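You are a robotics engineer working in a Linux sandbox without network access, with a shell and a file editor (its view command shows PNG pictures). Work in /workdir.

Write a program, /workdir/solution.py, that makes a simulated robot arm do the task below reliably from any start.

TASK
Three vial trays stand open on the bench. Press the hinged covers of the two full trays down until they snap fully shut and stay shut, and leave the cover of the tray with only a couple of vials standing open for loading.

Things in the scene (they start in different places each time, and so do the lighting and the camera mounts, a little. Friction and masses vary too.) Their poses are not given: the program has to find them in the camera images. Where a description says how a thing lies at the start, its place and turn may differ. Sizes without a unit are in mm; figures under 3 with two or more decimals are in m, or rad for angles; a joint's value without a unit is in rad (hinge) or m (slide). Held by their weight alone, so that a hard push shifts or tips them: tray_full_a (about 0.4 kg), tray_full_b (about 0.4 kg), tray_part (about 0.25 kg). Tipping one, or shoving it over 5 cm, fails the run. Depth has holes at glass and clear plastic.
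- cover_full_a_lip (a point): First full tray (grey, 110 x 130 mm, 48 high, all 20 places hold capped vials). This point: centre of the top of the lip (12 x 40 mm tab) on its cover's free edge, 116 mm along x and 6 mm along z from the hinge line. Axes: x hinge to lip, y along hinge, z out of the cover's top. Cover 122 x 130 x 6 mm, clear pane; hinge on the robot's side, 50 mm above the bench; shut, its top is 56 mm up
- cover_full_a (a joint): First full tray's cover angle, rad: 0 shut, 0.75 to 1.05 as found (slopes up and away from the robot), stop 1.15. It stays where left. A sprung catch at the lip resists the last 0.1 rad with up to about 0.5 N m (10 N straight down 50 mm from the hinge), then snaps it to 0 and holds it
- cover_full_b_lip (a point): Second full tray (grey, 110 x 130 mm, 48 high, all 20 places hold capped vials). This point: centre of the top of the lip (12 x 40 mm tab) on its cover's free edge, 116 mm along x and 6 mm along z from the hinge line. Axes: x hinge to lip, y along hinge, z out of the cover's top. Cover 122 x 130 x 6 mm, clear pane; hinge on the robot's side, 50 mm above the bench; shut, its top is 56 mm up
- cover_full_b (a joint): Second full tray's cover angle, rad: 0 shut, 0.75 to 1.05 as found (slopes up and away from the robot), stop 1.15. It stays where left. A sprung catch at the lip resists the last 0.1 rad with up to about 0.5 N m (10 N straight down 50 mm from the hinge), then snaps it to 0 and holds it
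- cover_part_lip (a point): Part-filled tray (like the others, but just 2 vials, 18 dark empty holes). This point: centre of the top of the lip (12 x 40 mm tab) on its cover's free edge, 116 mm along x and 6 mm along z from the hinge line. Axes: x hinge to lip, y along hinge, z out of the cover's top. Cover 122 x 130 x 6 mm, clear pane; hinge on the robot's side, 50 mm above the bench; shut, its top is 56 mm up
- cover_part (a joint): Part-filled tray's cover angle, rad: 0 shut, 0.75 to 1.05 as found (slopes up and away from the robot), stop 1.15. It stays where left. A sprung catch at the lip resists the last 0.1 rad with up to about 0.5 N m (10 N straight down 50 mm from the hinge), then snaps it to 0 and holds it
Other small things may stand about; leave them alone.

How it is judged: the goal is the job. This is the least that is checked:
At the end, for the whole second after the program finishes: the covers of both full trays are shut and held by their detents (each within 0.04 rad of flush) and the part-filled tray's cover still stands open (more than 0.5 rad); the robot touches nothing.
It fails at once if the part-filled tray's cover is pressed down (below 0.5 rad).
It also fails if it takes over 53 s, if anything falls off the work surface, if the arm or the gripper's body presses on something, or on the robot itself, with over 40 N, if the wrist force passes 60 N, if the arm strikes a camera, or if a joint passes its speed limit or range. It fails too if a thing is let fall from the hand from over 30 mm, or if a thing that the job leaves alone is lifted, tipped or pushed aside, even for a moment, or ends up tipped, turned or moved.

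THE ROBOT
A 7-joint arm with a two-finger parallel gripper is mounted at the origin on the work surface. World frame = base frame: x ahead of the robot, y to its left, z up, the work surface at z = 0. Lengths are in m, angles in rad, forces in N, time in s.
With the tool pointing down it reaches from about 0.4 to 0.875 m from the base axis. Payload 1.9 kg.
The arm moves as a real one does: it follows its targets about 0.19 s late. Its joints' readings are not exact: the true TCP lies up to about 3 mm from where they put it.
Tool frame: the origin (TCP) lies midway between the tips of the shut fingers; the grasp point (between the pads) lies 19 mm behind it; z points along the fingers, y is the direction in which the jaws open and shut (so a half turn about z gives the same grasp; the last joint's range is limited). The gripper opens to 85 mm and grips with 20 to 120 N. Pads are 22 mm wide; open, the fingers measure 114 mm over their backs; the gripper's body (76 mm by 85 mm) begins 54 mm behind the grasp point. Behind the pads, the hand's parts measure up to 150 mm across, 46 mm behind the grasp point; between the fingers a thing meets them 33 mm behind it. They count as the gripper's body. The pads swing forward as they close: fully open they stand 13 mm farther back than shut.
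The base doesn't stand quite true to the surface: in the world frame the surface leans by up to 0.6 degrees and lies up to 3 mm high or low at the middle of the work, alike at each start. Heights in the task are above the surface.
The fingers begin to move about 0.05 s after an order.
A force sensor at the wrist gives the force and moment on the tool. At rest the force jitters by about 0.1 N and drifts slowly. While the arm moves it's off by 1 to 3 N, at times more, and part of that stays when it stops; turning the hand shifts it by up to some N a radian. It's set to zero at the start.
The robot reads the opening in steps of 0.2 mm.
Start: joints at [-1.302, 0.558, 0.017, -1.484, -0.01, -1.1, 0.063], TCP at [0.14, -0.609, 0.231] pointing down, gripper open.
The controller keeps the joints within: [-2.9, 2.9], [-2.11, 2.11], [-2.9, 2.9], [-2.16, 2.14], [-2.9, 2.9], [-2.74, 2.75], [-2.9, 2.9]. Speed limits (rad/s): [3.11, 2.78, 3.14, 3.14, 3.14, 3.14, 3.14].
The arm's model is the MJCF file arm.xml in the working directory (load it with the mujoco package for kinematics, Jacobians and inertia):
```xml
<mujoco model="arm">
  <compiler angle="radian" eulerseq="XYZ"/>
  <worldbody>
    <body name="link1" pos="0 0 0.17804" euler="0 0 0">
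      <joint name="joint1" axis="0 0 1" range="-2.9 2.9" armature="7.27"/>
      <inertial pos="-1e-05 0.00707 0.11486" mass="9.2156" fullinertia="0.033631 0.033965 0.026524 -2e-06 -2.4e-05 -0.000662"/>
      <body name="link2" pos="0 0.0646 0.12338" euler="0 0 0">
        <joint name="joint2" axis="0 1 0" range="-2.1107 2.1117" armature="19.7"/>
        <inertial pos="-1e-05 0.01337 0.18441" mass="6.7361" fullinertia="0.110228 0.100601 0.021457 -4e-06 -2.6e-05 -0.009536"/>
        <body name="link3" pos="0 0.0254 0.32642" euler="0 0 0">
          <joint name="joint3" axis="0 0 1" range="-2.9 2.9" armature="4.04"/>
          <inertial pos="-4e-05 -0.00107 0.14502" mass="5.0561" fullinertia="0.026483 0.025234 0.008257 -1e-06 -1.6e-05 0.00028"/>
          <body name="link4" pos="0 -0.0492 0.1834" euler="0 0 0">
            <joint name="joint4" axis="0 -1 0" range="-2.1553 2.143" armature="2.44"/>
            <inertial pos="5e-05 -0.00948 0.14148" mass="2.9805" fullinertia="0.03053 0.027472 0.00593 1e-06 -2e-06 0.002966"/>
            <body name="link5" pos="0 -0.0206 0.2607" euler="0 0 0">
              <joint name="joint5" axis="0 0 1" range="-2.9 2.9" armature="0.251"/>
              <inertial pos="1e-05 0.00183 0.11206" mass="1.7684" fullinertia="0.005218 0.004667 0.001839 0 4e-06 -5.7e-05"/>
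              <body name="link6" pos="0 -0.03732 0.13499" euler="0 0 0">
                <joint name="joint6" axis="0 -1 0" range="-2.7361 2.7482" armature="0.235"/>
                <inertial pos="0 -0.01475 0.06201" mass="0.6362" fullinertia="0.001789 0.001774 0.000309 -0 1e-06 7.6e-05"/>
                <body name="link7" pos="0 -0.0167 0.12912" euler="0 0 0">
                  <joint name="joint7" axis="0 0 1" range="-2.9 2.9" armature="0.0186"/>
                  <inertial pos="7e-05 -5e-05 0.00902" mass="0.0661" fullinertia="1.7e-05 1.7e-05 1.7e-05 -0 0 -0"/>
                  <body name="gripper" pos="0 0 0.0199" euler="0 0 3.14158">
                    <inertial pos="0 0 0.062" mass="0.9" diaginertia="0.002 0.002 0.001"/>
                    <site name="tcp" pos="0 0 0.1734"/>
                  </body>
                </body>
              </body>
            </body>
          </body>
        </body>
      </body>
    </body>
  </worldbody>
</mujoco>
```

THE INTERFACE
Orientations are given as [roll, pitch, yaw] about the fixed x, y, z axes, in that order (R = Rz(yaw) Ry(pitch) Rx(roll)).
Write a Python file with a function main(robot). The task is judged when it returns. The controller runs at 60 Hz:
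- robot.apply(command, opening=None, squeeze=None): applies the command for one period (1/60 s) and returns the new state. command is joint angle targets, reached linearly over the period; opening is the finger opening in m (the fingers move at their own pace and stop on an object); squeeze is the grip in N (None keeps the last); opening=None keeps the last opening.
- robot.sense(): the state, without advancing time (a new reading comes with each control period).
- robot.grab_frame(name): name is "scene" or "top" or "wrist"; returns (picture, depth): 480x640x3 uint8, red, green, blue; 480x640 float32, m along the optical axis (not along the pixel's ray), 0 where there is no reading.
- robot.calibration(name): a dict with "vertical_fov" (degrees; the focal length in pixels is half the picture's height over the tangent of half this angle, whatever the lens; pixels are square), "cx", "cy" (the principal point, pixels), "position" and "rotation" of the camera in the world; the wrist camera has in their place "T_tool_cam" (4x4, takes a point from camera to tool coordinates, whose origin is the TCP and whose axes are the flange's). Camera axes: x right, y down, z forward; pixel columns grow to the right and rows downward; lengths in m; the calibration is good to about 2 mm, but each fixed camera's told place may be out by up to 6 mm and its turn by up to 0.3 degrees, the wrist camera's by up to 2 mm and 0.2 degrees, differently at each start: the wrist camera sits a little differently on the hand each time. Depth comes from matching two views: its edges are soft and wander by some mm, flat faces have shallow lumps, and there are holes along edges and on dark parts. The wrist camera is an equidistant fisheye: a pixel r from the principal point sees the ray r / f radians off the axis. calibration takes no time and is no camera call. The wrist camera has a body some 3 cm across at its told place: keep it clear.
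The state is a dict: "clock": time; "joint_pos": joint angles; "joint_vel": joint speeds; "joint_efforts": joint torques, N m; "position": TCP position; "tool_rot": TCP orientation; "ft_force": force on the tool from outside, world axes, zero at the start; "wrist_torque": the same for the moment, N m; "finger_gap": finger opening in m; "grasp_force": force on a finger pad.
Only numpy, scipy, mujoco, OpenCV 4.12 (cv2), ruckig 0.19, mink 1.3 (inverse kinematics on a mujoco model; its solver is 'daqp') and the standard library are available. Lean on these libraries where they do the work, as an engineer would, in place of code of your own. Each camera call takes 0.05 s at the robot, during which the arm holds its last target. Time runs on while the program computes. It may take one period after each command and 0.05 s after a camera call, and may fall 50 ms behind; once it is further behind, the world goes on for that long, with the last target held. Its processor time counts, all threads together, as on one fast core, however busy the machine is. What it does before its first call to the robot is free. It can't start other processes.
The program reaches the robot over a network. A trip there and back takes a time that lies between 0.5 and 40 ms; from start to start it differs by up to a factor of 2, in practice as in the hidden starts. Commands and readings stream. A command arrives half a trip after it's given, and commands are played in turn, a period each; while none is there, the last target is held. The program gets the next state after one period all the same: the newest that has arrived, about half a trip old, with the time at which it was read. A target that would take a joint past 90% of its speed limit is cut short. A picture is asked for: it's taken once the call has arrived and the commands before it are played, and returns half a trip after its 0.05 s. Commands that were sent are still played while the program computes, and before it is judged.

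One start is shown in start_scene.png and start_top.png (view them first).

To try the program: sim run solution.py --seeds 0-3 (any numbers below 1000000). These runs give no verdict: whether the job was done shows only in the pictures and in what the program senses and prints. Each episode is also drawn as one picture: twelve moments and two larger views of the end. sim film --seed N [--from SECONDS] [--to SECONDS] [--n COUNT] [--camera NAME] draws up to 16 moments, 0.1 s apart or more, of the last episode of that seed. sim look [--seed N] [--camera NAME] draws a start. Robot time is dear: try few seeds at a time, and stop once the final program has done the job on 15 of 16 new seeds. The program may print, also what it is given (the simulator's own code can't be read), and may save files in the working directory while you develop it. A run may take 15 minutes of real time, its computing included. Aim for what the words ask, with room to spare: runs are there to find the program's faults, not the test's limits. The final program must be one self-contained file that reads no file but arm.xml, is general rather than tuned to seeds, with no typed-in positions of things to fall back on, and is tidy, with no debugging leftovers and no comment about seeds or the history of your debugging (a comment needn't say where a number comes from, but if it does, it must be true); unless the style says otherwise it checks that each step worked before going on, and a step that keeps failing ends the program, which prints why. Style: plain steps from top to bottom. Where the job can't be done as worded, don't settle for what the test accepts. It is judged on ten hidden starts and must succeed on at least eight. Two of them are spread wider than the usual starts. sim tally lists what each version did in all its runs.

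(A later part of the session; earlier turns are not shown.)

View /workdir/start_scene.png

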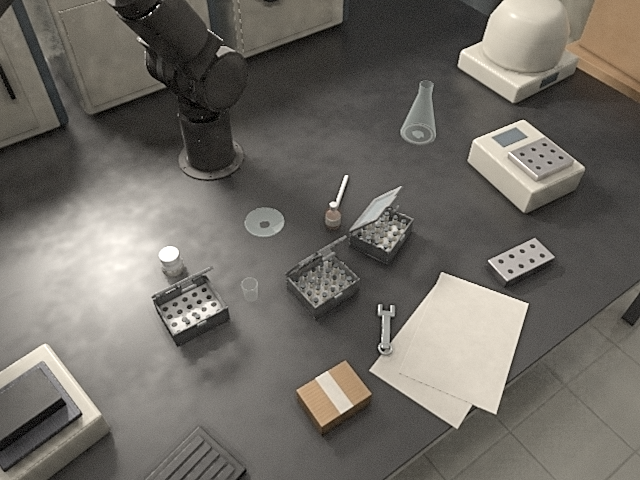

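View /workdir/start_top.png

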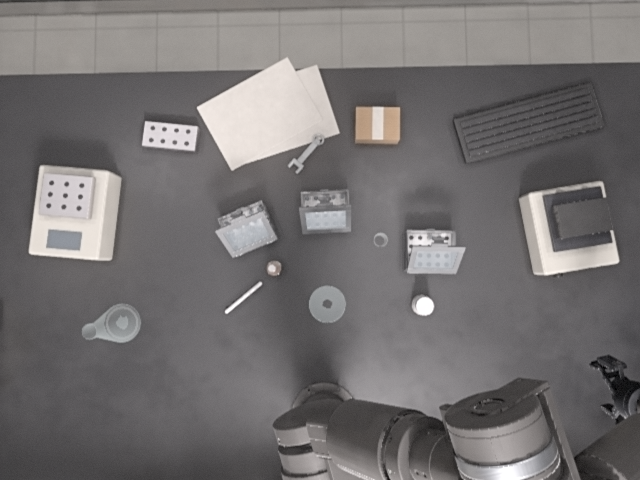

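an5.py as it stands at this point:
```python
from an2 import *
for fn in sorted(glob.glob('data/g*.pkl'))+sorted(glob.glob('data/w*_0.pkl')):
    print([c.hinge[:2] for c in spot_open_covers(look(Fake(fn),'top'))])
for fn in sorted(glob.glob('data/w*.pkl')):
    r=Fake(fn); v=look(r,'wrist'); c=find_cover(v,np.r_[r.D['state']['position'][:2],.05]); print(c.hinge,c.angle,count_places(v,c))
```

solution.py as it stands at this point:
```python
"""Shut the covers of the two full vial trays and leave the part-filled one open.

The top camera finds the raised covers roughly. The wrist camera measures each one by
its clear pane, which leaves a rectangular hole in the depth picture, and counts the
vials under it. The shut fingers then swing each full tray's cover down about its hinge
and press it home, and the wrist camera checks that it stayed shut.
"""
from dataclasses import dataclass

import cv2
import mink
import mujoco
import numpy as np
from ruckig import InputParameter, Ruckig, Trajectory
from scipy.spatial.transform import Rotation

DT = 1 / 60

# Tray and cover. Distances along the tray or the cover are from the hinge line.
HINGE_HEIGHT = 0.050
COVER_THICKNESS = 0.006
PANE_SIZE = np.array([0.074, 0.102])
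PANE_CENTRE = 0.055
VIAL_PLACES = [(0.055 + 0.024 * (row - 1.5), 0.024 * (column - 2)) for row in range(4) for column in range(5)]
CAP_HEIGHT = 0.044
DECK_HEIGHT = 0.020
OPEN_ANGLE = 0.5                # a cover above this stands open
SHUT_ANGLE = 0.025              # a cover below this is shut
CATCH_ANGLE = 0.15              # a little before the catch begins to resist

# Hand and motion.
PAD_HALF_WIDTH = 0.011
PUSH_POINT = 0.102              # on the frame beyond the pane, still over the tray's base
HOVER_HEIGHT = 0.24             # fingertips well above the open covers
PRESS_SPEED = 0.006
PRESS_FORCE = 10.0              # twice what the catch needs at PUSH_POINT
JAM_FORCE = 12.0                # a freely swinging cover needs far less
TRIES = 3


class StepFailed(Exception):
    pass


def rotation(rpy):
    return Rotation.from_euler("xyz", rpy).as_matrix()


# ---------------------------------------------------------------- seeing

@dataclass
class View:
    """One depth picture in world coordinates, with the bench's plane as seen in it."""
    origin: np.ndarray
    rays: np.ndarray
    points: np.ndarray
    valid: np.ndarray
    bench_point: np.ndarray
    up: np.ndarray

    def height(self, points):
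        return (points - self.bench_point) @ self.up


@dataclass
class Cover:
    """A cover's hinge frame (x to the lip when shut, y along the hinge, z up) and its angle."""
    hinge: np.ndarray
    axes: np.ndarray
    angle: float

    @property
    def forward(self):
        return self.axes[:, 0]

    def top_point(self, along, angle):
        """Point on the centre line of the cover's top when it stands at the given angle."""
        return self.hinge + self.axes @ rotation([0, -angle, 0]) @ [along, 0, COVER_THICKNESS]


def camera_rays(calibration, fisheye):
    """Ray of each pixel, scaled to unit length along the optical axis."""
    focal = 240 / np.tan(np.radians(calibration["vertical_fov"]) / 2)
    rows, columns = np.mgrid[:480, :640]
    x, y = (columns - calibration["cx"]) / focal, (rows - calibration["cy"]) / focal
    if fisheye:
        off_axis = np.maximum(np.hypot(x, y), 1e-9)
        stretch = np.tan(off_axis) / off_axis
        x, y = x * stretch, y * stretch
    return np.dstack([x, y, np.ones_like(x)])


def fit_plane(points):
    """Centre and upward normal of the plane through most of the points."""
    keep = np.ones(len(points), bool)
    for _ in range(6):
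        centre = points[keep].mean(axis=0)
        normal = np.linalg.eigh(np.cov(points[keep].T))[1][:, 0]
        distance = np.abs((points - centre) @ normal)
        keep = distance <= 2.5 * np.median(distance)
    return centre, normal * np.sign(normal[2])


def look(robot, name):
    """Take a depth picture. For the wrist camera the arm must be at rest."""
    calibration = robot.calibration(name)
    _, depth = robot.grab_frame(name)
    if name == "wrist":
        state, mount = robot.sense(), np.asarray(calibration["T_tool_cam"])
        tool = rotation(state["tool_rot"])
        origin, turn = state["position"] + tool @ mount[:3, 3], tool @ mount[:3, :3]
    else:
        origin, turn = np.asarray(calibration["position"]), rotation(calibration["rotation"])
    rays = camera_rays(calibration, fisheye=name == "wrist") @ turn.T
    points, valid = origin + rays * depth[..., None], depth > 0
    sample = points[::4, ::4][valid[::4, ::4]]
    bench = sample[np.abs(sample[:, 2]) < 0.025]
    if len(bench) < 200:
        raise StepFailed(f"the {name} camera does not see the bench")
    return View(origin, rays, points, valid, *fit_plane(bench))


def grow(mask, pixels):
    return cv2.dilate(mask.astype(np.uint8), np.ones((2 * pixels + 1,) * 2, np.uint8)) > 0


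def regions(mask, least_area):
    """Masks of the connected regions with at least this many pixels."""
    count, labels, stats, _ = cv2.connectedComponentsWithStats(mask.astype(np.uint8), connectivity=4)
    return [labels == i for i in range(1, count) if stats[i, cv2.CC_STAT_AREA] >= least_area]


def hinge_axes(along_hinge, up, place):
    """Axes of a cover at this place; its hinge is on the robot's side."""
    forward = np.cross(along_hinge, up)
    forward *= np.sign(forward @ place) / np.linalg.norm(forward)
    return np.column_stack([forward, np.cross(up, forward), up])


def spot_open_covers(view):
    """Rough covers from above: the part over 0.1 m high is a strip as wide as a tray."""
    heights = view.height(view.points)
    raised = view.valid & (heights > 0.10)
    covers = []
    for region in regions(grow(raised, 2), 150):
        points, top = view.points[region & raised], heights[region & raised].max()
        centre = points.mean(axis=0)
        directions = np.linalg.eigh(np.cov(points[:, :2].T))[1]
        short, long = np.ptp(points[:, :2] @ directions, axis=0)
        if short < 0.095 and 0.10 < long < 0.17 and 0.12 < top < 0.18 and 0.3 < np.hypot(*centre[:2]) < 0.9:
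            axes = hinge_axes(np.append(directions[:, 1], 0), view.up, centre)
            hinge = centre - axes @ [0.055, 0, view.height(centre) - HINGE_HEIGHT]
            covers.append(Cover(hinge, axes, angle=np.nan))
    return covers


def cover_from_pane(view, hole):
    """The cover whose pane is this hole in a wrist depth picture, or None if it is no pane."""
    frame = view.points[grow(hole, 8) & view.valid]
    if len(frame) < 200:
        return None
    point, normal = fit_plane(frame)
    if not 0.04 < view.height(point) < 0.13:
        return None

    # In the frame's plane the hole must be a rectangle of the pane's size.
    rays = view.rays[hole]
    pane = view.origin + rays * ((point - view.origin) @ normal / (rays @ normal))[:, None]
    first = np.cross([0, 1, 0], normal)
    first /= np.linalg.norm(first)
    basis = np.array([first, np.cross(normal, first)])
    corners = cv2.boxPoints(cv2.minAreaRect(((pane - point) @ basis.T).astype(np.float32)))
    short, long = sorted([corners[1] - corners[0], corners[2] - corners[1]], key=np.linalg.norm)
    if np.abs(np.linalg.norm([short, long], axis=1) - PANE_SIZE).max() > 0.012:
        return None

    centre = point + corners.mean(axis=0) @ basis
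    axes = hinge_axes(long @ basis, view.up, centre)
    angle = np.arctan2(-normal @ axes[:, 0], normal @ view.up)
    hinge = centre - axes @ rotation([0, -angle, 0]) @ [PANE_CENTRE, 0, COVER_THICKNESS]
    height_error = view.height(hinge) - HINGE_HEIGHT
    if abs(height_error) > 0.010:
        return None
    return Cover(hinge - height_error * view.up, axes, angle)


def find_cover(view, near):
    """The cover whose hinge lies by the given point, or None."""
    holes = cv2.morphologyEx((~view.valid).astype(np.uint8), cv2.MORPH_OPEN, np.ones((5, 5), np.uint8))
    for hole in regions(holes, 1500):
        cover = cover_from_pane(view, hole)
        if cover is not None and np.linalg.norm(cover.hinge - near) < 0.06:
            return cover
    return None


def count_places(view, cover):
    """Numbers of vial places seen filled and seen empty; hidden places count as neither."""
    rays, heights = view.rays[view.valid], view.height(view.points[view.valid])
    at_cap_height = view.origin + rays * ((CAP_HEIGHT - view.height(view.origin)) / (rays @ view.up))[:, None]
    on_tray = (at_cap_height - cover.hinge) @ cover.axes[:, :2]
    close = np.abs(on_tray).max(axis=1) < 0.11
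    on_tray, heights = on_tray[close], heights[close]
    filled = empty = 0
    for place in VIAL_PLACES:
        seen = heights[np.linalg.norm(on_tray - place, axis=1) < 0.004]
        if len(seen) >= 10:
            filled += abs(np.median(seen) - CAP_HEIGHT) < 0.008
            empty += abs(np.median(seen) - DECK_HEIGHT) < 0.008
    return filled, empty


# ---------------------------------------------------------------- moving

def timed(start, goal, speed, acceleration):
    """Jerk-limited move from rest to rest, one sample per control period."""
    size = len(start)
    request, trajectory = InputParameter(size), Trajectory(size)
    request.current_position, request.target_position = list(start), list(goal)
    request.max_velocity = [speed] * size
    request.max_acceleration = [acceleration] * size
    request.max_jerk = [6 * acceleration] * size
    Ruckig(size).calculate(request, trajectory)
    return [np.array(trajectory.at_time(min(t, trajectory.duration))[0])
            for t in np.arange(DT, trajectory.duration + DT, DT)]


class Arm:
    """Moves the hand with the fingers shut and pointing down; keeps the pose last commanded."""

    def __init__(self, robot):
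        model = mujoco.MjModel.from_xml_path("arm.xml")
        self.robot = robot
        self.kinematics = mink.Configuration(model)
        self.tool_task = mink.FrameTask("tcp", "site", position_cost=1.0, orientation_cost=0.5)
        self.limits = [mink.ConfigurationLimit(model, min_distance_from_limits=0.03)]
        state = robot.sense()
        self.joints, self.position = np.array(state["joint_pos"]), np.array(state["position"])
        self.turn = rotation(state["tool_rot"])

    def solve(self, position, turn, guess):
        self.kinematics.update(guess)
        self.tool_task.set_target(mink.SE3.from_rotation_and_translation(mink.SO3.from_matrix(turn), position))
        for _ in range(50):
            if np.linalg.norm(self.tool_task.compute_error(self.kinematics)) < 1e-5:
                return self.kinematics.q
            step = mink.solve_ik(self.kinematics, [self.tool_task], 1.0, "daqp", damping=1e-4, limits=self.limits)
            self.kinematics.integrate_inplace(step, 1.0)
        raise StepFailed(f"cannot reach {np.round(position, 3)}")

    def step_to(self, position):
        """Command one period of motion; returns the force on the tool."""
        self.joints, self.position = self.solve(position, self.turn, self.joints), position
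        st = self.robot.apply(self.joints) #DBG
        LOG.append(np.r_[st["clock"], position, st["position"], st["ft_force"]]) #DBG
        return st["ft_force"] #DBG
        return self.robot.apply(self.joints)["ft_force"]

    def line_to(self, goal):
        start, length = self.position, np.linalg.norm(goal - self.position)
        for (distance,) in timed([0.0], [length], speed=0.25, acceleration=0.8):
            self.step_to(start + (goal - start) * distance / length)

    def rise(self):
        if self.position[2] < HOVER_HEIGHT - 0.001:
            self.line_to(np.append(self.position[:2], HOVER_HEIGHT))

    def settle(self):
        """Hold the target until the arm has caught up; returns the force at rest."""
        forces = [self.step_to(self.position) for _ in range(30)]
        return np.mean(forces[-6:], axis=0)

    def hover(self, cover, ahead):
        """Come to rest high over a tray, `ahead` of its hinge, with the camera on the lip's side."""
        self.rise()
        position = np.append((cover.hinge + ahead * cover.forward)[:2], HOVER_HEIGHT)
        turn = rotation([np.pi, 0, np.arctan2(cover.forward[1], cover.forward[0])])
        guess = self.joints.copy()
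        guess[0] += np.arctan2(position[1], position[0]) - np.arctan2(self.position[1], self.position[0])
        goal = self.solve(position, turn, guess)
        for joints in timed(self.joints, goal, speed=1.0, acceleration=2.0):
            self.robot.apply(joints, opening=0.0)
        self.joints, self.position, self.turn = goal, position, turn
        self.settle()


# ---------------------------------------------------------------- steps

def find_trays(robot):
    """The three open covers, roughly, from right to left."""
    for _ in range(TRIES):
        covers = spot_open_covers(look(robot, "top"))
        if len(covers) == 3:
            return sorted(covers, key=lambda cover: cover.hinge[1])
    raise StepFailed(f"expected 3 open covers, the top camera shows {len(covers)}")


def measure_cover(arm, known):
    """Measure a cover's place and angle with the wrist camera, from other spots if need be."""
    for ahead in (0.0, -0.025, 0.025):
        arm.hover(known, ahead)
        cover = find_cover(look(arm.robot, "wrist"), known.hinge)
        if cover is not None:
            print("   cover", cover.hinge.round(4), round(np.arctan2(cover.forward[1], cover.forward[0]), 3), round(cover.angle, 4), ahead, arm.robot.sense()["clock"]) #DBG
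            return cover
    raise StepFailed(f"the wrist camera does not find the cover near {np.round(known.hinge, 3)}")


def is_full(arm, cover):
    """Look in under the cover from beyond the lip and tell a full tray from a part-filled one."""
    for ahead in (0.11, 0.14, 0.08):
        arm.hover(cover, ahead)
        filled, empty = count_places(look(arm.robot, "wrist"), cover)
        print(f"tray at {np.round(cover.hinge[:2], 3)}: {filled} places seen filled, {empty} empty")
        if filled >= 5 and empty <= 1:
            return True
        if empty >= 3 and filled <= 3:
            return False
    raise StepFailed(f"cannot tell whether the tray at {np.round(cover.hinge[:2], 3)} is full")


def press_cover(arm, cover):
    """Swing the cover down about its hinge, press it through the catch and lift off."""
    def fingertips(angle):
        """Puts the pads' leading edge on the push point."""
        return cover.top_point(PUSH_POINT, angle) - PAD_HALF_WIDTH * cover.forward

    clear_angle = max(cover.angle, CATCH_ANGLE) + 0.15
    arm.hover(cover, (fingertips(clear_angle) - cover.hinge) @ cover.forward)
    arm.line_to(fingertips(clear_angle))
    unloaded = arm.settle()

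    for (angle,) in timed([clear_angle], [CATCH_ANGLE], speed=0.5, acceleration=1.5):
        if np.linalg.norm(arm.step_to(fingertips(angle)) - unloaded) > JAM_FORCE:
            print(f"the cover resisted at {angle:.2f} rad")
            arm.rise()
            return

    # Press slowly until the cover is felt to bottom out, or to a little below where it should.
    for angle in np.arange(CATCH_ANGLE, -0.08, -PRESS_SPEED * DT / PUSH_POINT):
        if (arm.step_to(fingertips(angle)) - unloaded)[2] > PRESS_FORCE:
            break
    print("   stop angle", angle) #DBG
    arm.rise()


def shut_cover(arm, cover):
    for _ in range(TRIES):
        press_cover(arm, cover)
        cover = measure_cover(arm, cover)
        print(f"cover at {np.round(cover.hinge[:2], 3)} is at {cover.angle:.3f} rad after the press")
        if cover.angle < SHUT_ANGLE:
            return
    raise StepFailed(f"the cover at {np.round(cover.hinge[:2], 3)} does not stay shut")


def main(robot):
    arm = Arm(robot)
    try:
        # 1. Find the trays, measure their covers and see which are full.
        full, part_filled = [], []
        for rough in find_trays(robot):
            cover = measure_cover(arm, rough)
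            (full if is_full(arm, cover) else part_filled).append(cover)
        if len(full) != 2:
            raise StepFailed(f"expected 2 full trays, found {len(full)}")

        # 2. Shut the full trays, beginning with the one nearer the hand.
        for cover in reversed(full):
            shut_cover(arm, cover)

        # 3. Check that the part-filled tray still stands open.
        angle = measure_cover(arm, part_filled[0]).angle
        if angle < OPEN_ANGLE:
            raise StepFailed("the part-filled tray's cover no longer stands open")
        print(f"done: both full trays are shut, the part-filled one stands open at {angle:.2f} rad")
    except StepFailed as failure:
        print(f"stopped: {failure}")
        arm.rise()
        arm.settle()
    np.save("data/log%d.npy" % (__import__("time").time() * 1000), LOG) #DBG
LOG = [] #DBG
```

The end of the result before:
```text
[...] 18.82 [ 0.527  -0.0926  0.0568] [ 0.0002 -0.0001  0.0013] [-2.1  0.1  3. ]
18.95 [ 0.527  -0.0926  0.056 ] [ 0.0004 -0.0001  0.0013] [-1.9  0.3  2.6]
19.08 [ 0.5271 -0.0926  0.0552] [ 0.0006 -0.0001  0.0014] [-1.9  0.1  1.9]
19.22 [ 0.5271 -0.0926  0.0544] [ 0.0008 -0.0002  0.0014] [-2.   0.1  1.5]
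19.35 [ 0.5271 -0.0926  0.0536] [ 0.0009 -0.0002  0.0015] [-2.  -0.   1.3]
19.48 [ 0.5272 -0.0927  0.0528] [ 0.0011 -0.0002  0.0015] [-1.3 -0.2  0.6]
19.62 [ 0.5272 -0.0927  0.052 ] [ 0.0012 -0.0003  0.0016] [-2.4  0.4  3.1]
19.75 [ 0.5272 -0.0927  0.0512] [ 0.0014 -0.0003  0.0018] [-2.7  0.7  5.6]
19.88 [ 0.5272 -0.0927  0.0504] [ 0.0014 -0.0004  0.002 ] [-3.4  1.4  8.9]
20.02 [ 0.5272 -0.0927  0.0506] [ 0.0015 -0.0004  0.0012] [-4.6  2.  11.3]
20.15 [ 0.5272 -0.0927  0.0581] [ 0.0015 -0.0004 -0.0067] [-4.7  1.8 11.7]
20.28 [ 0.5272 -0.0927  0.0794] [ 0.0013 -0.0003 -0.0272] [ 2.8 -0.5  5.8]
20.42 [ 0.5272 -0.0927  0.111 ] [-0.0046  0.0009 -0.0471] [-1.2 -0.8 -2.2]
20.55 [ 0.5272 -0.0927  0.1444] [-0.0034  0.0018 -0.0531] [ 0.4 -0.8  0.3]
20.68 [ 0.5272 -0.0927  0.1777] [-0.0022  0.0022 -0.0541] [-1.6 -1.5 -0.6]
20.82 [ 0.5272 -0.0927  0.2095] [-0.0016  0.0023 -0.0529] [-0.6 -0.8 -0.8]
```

```bash
cd /workdir; sed -i '/#DBG/d' solution.py; python - <<'E'
s=open('solution.py').read()
s=s.replace("PRESS_SPEED = 0.006","PRESS_SPEED = 0.008")
s=s.replace("opening=0.0)","opening=0.0, squeeze=20.0)")
s=s.replace("""    arm.line_to(fingertips(clear_angle))
""","""    if arm.robot.sense()["finger_gap"] > 0.005:
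        raise StepFailed("the fingers did not shut")
    arm.line_to(fingertips(clear_angle))
""")
s=s.replace("# 2. Shut the full trays, beginning with the one nearer the hand.","# 2. Shut the full trays on the way back.")
open('solution.py','w').write(s)
E
tail -5 solution.py; sim run solution.py --seeds 100-103
```

```text
        print(f"done: both full trays are shut, the part-filled one stands open at {angle:.2f} rad")
    except StepFailed as failure:
        print(f"stopped: {failure}")
        arm.rise()
        arm.settle()
seed 100: ran (36.64 s, 0.28 s of it while the program computed)
  peaks (forces smoothed over 0.04 s; joint_speed as a share of its limit): {'wrist_N': 12.91, 'joint_speed': 0.32}
  printed:
    tray at [ 0.434 -0.405]: 13 places seen filled, 0 empty
    tray at [0.436 0.075]: 2 places seen filled, 12 empty
    tray at [0.51  0.303]: 13 places seen filled, 0 empty
    cover at [0.51  0.302] is at -0.011 rad after the press
    cover at [ 0.434 -0.404] is at -0.008 rad after the press
    done: both full trays are shut, the part-filled one stands open at 0.92 rad
seed 101: ran (35.72 s, 0.2 s of it while the program computed)
  peaks (forces smoothed over 0.04 s; joint_speed as a share of its limit): {'wrist_N': 13.22, 'joint_speed': 0.32}
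  printed:
    tray at [ 0.427 -0.262]: 9 places seen filled, 0 empty
    tray at [0.501 0.061]: 18 places seen filled, 0 empty
    tray at [0.456 0.287]: 2 places seen filled, 11 empty
    cover at [0.501 0.061] is at -0.009 rad after the press
    cover at [ 0.428 -0.261] is at -0.006 rad after the press
    done: both full trays are shut, the part-filled one stands open at 0.93 rad
seed 102: ran (36.96 s, 0.23 s of it while the program computed)
  peaks (forces smoothed over 0.04 s; joint_speed as a share of its limit): {'wrist_N': 13.53, 'joint_speed': 0.32}
  printed:
    tray at [ 0.542 -0.379]: 17 places seen filled, 0 empty
    tray at [ 0.597 -0.028]: 13 places seen filled, 0 empty
    tray at [0.381 0.38 ]: 2 places seen filled, 15 empty
    cover at [ 0.599 -0.026] is at -0.010 rad after the press
    cover at [ 0.546 -0.377] is at -0.011 rad after the press
    done: both full trays are shut, the part-filled one stands open at 1.06 rad
seed 103: ran (36.15 s, 0.22 s of it while the program computed)
  peaks (forces smoothed over 0.04 s; joint_speed as a share of its limit): {'wrist_N': 14.26, 'joint_speed': 0.32}
  printed:
    tray at [ 0.361 -0.222]: 18 places seen filled, 0 empty
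    tray at [ 0.612 -0.105]: 3 places seen filled, 6 empty
    tray at [0.428 0.291]: 12 places seen filled, 0 empty
    cover at [0.427 0.292] is at -0.012 rad after the press
    cover at [ 0.361 -0.221] is at -0.008 rad after the press
    done: both full trays are shut, the part-filled one stands open at 0.79 rad
seed 100 drawn, picture: /workdir/pics/film_11_100.png
seed 101 drawn, picture: /workdir/pics/film_11_101.png
seed 102 drawn, picture: /workdir/pics/film_11_102.png
seed 103 drawn, picture: /workdir/pics/film_11_103.png
4 run
```

View /workdir/pics/film_11_103.png

```bash
cd /workdir; cat > reach.py <<'E'
from solution import *
import pickle,glob
st=pickle.load(open(sorted(glob.glob('data/g*'))[0],'rb'))['state']
class R:
    def __init__(s): s.q=st['joint_pos']; s.v=0; s.n=0
    def sense(s): return dict(st,finger_gap=0)
    def apply(s,q,**k): s.v=max(s.v,abs(q-s.q).max()*60); s.q=q.copy(); s.n+=1; return st
for r in (.32,.34,.36,.38,.40,.7,.74):
  out=[]
  for az,yaw in ((0,0),(0,-.9),(.7,-.6),(-.8,.3),(-.7,-1.0)):
    rb=R(); a=Arm(rb); c=Cover(np.r_[r*np.cos(az),r*np.sin(az),.05],rotation([0,0,yaw]),1.05)
    try: a.hover(c,0);a.hover(c,.11);press_cover(a,c);a.hover(c,0); out.append('%.2f'%rb.v)
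    except StepFailed as e: out.append(str(e)[12:])
  print(r,out)
E
python reach.py; sim film --seed 103 --from 6 --to 9.5 --n 6 --camera wrist
```

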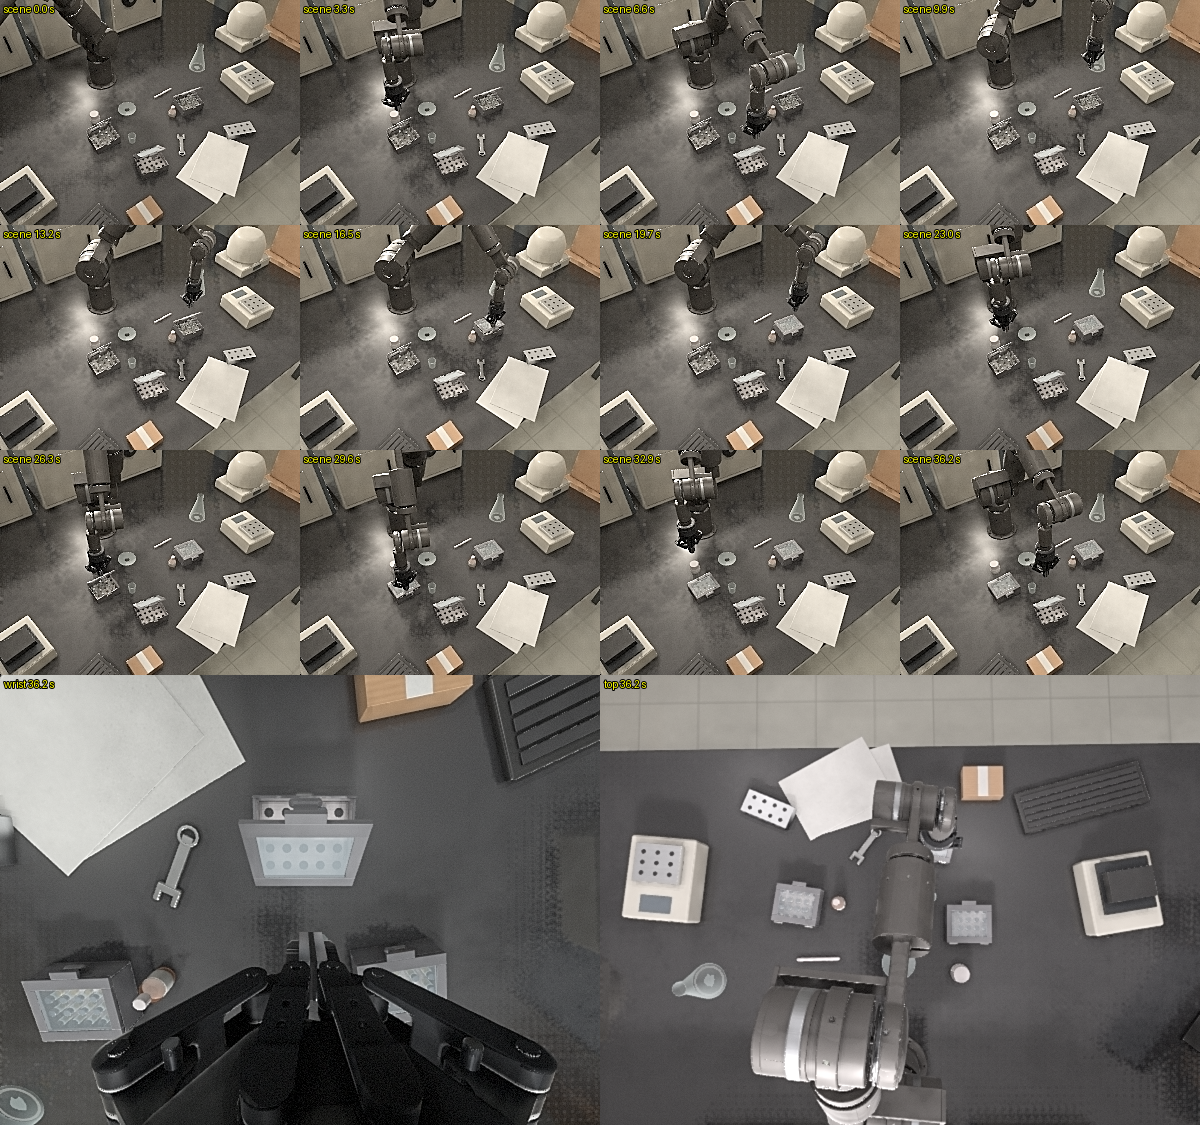

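```text
0.32 ['1.00', '1.54', '1.77', '1.66', '1.00']
0.34 ['1.00', '1.00', '1.27', '1.15', '1.00']
0.36 ['1.00', '1.00', '1.00', '1.00', '1.00']
0.38 ['1.00', '1.00', '1.00', '1.00', '1.00']
0.4 ['1.00', '1.00', '1.00', '1.00', '1.00']
0.7 ['1.00', '1.00', '1.00', '1.00', '0.99']
0.74 ['1.00', '1.00', '1.00', '1.00', '0.97']
picture: /workdir/pics/part_0_103.png
```

View /workdir/pics/part_0_103.png

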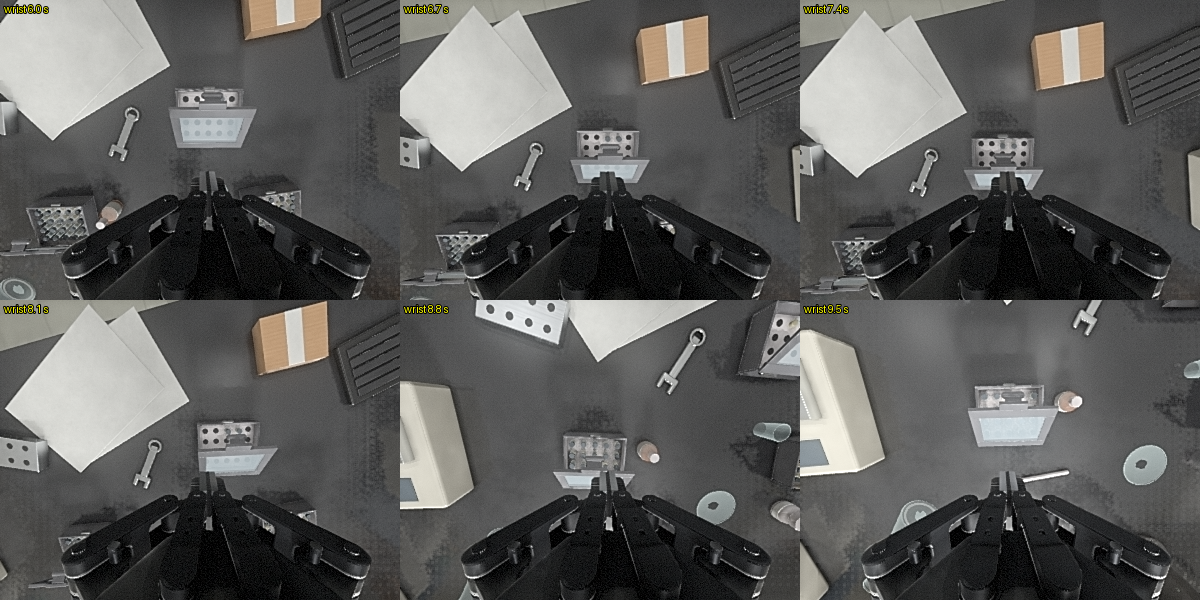

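```bash
cd /workdir; python - <<'E'
s=open('solution.py').read()
s=s.replace("filled += abs(np.median(seen) - CAP_HEIGHT) < 0.008","filled += np.mean(np.abs(seen - CAP_HEIGHT) < 0.008) > 0.7")
s=s.replace("empty += abs(np.median(seen) - DECK_HEIGHT) < 0.008","empty += np.mean(np.abs(seen - DECK_HEIGHT) < 0.008) > 0.7")
s=s.replace("(0.11, 0.14, 0.08)","(0.13, 0.15, 0.10)")
s=s.replace("if empty >= 3 and filled <= 3:","if empty >= 3 and empty > filled:")
open('solution.py','w').write(s)
E
python an5.py | tail -6; sim run solution.py --seeds 200-207 | grep -v drawn
```

```text
[ 0.5056 -0.2183  0.045 ] 0.8659654422564712 (np.int64(0), np.int64(3))
[ 0.4523 -0.0185  0.0463] 1.049534146532014 (np.int64(8), np.int64(0))
[0.4766 0.2587 0.0473] 0.9917092414378457 (np.int64(7), np.int64(0))
[ 0.3991 -0.3277  0.0466] 1.0483075285825394 (np.int64(8), np.int64(0))
[0.5165 0.02   0.0478] 1.007402534275374 (np.int64(2), np.int64(7))
[0.5506 0.3678 0.0488] 1.0221659489077832 (np.int64(9), np.int64(0))
seed 200: ran (36.57 s, 0.2 s of it while the program computed)
  peaks (forces smoothed over 0.04 s; joint_speed as a share of its limit): {'wrist_N': 13.97, 'joint_speed': 0.32}
  printed:
    tray at [ 0.504 -0.22 ]: 14 places seen filled, 0 empty
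    tray at [ 0.54  -0.009]: 2 places seen filled, 9 empty
    tray at [0.596 0.32 ]: 13 places seen filled, 0 empty
    cover at [0.597 0.318] is at -0.009 rad after the press
    cover at [ 0.506 -0.22 ] is at -0.011 rad after the press
    done: both full trays are shut, the part-filled one stands open at 0.79 rad
seed 201: ran (36.1 s, 0.19 s of it while the program computed)
  peaks (forces smoothed over 0.04 s; joint_speed as a share of its limit): {'wrist_N': 13.76, 'joint_speed': 0.32}
  printed:
    tray at [ 0.389 -0.286]: 13 places seen filled, 0 empty
    tray at [ 0.587 -0.121]: 14 places seen filled, 0 empty
    tray at [0.446 0.281]: 2 places seen filled, 8 empty
    cover at [ 0.588 -0.119] is at -0.008 rad after the press
    cover at [ 0.39  -0.286] is at -0.010 rad after the press
    done: both full trays are shut, the part-filled one stands open at 0.79 rad
seed 202: ran (37.0 s, 0.22 s of it while the program computed)
  peaks (forces smoothed over 0.04 s; joint_speed as a share of its limit): {'wrist_N': 13.42, 'joint_speed': 0.32}
  printed:
    tray at [ 0.422 -0.357]: 14 places seen filled, 0 empty
    tray at [0.449 0.075]: 13 places seen filled, 0 empty
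    tray at [0.426 0.311]: 2 places seen filled, 11 empty
    cover at [0.449 0.076] is at -0.007 rad after the press
    cover at [ 0.421 -0.358] is at -0.010 rad after the press
    done: both full trays are shut, the part-filled one stands open at 0.90 rad
seed 203: ran (35.87 s, 0.24 s of it while the program computed)
  peaks (forces smoothed over 0.04 s; joint_speed as a share of its limit): {'wrist_N': 13.71, 'joint_speed': 0.32}
  printed:
    tray at [ 0.539 -0.186]: 14 places seen filled, 0 empty
    tray at [0.42 0.14]: 12 places seen filled, 0 empty
    tray at [0.473 0.389]: 2 places seen filled, 11 empty
    cover at [0.423 0.14 ] is at -0.010 rad after the press
    cover at [ 0.544 -0.186] is at -0.013 rad after the press
    done: both full trays are shut, the part-filled one stands open at 0.90 rad
seed 204: ran (34.98 s, 0.23 s of it while the program computed)
  peaks (forces smoothed over 0.04 s; joint_speed as a share of its limit): {'wrist_N': 13.96, 'joint_speed': 0.32}
  printed:
    tray at [ 0.398 -0.333]: 2 places seen filled, 11 empty
    tray at [ 0.483 -0.137]: 12 places seen filled, 0 empty
    tray at [0.363 0.412]: 11 places seen filled, 0 empty
    cover at [0.364 0.413] is at -0.013 rad after the press
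    cover at [ 0.485 -0.134] is at -0.010 rad after the press
    done: both full trays are shut, the part-filled one stands open at 0.92 rad
seed 205: ran (36.74 s, 0.27 s of it while the program computed)
  peaks (forces smoothed over 0.04 s; joint_speed as a share of its limit): {'wrist_N': 13.91, 'joint_speed': 0.32}
  printed:
    tray at [ 0.407 -0.245]: 13 places seen filled, 0 empty
    tray at [ 0.56 -0.07]: 2 places seen filled, 11 empty
    tray at [0.445 0.384]: 13 places seen filled, 0 empty
    cover at [0.446 0.385] is at -0.010 rad after the press
    cover at [ 0.408 -0.244] is at -0.009 rad after the press
    done: both full trays are shut, the part-filled one stands open at 1.04 rad
seed 206: ran (34.98 s, 0.22 s of it while the program computed)
  peaks (forces smoothed over 0.04 s; joint_speed as a share of its limit): {'wrist_N': 14.0, 'joint_speed': 0.32}
  printed:
    tray at [ 0.54  -0.293]: 2 places seen filled, 12 empty
    tray at [ 0.506 -0.016]: 10 places seen filled, 0 empty
    tray at [0.612 0.219]: 13 places seen filled, 0 empty
    cover at [0.613 0.222] is at -0.014 rad after the press
    cover at [ 0.508 -0.015] is at -0.010 rad after the press
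    done: both full trays are shut, the part-filled one stands open at 0.94 rad
seed 207: ran (36.99 s, 0.18 s of it while the program computed)
  peaks (forces smoothed over 0.04 s; joint_speed as a share of its limit): {'wrist_N': 14.35, 'joint_speed': 0.32}
  printed:
    tray at [ 0.447 -0.344]: 12 places seen filled, 0 empty
    tray at [ 0.507 -0.05 ]: 10 places seen filled, 0 empty
    tray at [0.485 0.417]: 2 places seen filled, 10 empty
    cover at [ 0.509 -0.049] is at -0.012 rad after the press
    cover at [ 0.448 -0.344] is at -0.009 rad after the press
    done: both full trays are shut, the part-filled one stands open at 0.86 rad
8 run
```

```bash
cd /workdir; sim run solution.py --seeds 208-215 | grep -v drawn; sim tally
python - <<'E'
import cv2,glob,numpy as np
t=[cv2.imread(glob.glob(f'pics/film_*_{s}.png')[0]) for s in range(200,216)]
t=[cv2.resize(x[745:965,680:1140],None,fx=1.05,fy=1.05) for x in t]
cv2.imwrite('pics/ends.png',np.vstack([np.hstack(t[i:i+4]) for i in range(0,16,4)]))
E
grep -n "DBG\|LOG\|seed" solution.py
```

View /workdir/pics/ends.png

```text
seed 208: ran (37.36 s, 0.27 s of it while the program computed)
  peaks (forces smoothed over 0.04 s; joint_speed as a share of its limit): {'wrist_N': 13.97, 'joint_speed': 0.31}
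  printed:
    tray at [ 0.512 -0.456]: 14 places seen filled, 0 empty
    tray at [0.57  0.039]: 13 places seen filled, 0 empty
    tray at [0.602 0.269]: 2 places seen filled, 12 empty
    cover at [0.571 0.039] is at -0.011 rad after the press
    cover at [ 0.514 -0.456] is at -0.012 rad after the press
    done: both full trays are shut, the part-filled one stands open at 0.98 rad
seed 209: ran (36.91 s, 0.29 s of it while the program computed)
  peaks (forces smoothed over 0.04 s; joint_speed as a share of its limit): {'wrist_N': 13.81, 'joint_speed': 0.32}
  printed:
    tray at [ 0.491 -0.247]: 13 places seen filled, 0 empty
    tray at [0.413 0.1  ]: 13 places seen filled, 0 empty
    tray at [0.537 0.348]: 2 places seen filled, 11 empty
    cover at [0.414 0.1  ] is at -0.011 rad after the press
    cover at [ 0.492 -0.248] is at -0.008 rad after the press
    done: both full trays are shut, the part-filled one stands open at 0.89 rad
seed 210: ran (36.34 s, 0.23 s of it while the program computed)
  peaks (forces smoothed over 0.04 s; joint_speed as a share of its limit): {'wrist_N': 13.3, 'joint_speed': 0.32}
  printed:
    tray at [ 0.402 -0.384]: 2 places seen filled, 7 empty
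    tray at [0.478 0.028]: 14 places seen filled, 0 empty
    tray at [0.39 0.3 ]: 14 places seen filled, 0 empty
    cover at [0.391 0.301] is at -0.011 rad after the press
    cover at [0.479 0.028] is at -0.009 rad after the press
    done: both full trays are shut, the part-filled one stands open at 0.77 rad
seed 211: ran (36.05 s, 0.24 s of it while the program computed)
  peaks (forces smoothed over 0.04 s; joint_speed as a share of its limit): {'wrist_N': 13.32, 'joint_speed': 0.32}
  printed:
    tray at [ 0.391 -0.303]: 11 places seen filled, 0 empty
    tray at [0.441 0.068]: 2 places seen filled, 11 empty
    tray at [0.424 0.271]: 12 places seen filled, 0 empty
    cover at [0.425 0.271] is at -0.006 rad after the press
    cover at [ 0.392 -0.303] is at -0.008 rad after the press
    done: both full trays are shut, the part-filled one stands open at 0.98 rad
seed 212: ran (35.75 s, 0.21 s of it while the program computed)
  peaks (forces smoothed over 0.04 s; joint_speed as a share of its limit): {'wrist_N': 13.83, 'joint_speed': 0.32}
  printed:
    tray at [ 0.477 -0.228]: 11 places seen filled, 0 empty
    tray at [0.471 0.052]: 14 places seen filled, 0 empty
    tray at [0.37  0.288]: 2 places seen filled, 13 empty
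    cover at [0.471 0.054] is at -0.009 rad after the press
    cover at [ 0.477 -0.227] is at -0.010 rad after the press
    done: both full trays are shut, the part-filled one stands open at 1.00 rad
seed 213: ran (36.56 s, 0.24 s of it while the program computed)
  peaks (forces smoothed over 0.04 s; joint_speed as a share of its limit): {'wrist_N': 13.57, 'joint_speed': 0.32}
  printed:
    tray at [ 0.494 -0.302]: 13 places seen filled, 0 empty
    tray at [0.53  0.088]: 2 places seen filled, 12 empty
    tray at [0.481 0.304]: 13 places seen filled, 0 empty
    cover at [0.481 0.305] is at -0.009 rad after the press
    cover at [ 0.493 -0.302] is at -0.006 rad after the press
    done: both full trays are shut, the part-filled one stands open at 1.06 rad
seed 214: ran (37.26 s, 0.23 s of it while the program computed)
  peaks (forces smoothed over 0.04 s; joint_speed as a share of its limit): {'wrist_N': 13.45, 'joint_speed': 0.32}
  printed:
    tray at [ 0.411 -0.243]: 14 places seen filled, 0 empty
    tray at [ 0.564 -0.019]: 12 places seen filled, 0 empty
    tray at [0.521 0.262]: 2 places seen filled, 11 empty
    cover at [ 0.564 -0.018] is at -0.012 rad after the press
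    cover at [ 0.412 -0.242] is at -0.008 rad after the press
    done: both full trays are shut, the part-filled one stands open at 0.97 rad
seed 215: ran (35.73 s, 0.22 s of it while the program computed)
  peaks (forces smoothed over 0.04 s; joint_speed as a share of its limit): {'wrist_N': 14.08, 'joint_speed': 0.32}
  printed:
    tray at [ 0.401 -0.263]: 14 places seen filled, 0 empty
    tray at [ 0.568 -0.063]: 2 places seen filled, 11 empty
    tray at [0.556 0.235]: 14 places seen filled, 0 empty
    cover at [0.557 0.235] is at -0.008 rad after the press
    cover at [ 0.402 -0.262] is at -0.011 rad after the press
    done: both full trays are shut, the part-filled one stands open at 0.99 rad
8 run
version 1, grab.py: 4 runs, on seeds 0-3; peak wrist force 0 N, highest fall 0 mm, largest shift of a thing to be left alone 0 mm
version 2, probe.py: 2 runs, on seeds 4-5; peak wrist force 2 N, highest fall 0 mm, largest shift of a thing to be left alone 0 mm
version 3, dev.py: 1 runs, on seeds 3; peak wrist force 13 N, highest fall 0 mm, largest shift of a thing to be left alone 0 mm
version 4, solution.py: 4 runs, on seeds 100-103; peak wrist force 14 N, highest fall 0 mm, largest shift of a thing to be left alone 0 mm
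version 5, solution.py as it stands: 16 runs, on seeds 200-215; peak wrist force 14 N, highest fall 0 mm, largest shift of a thing to be left alone 0 mm
```

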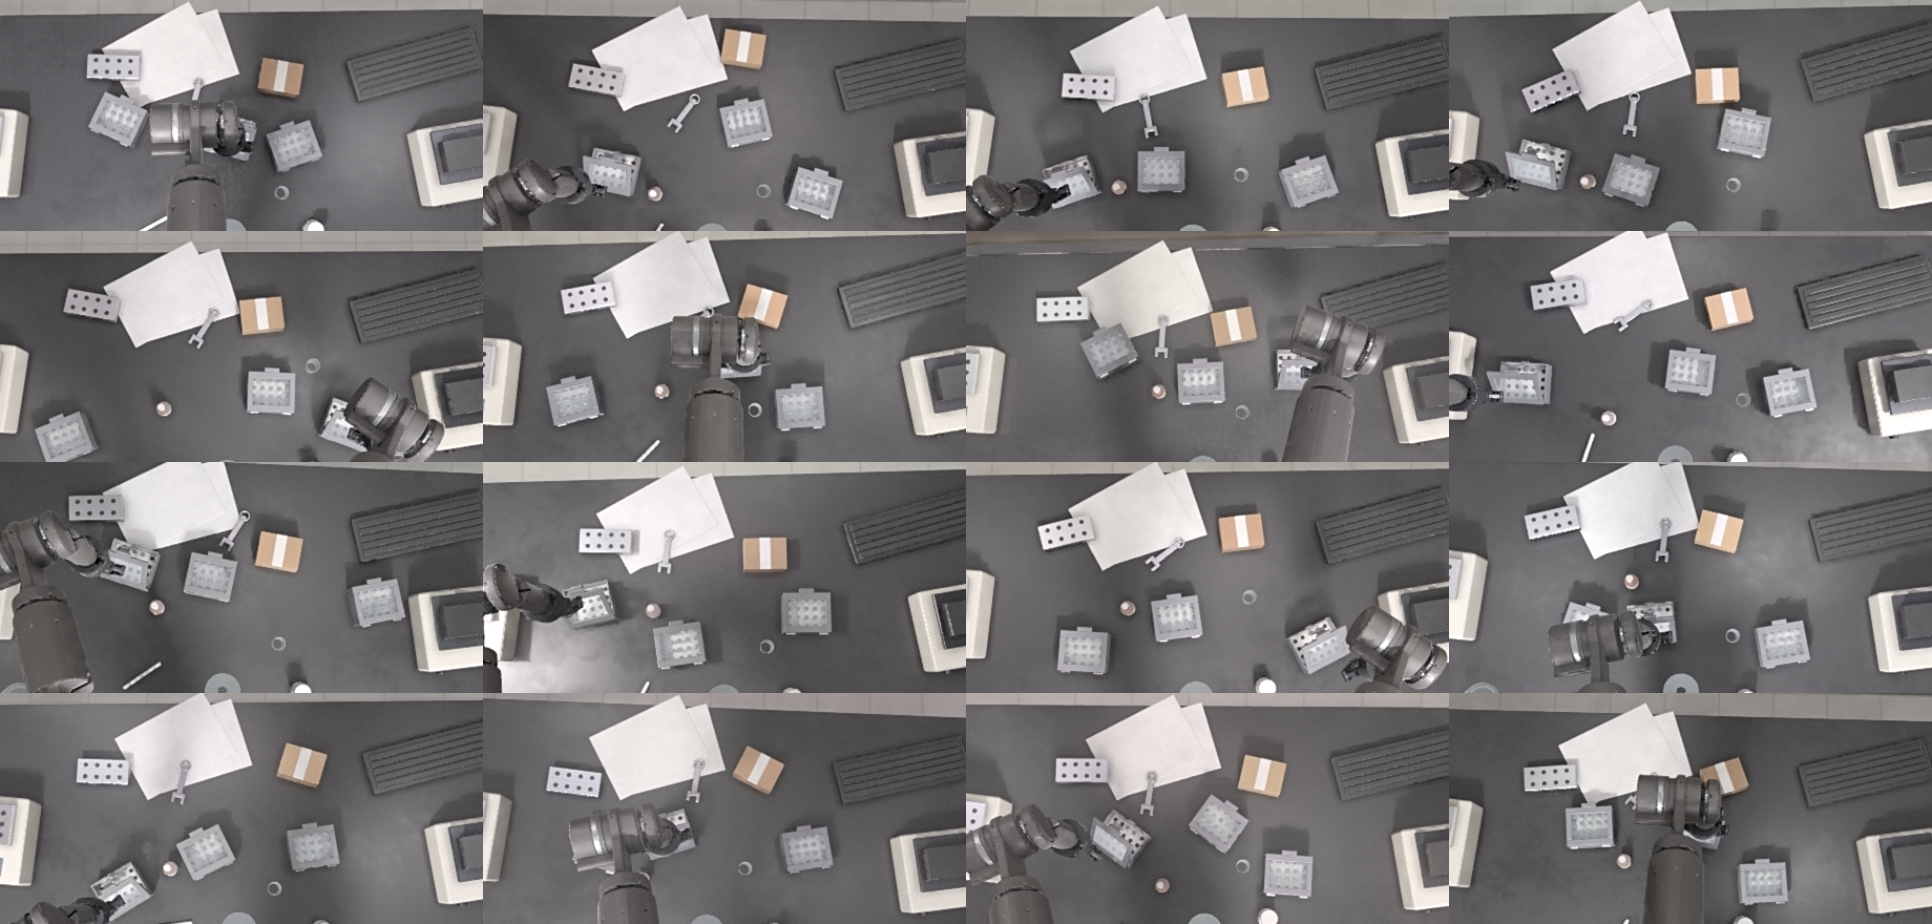

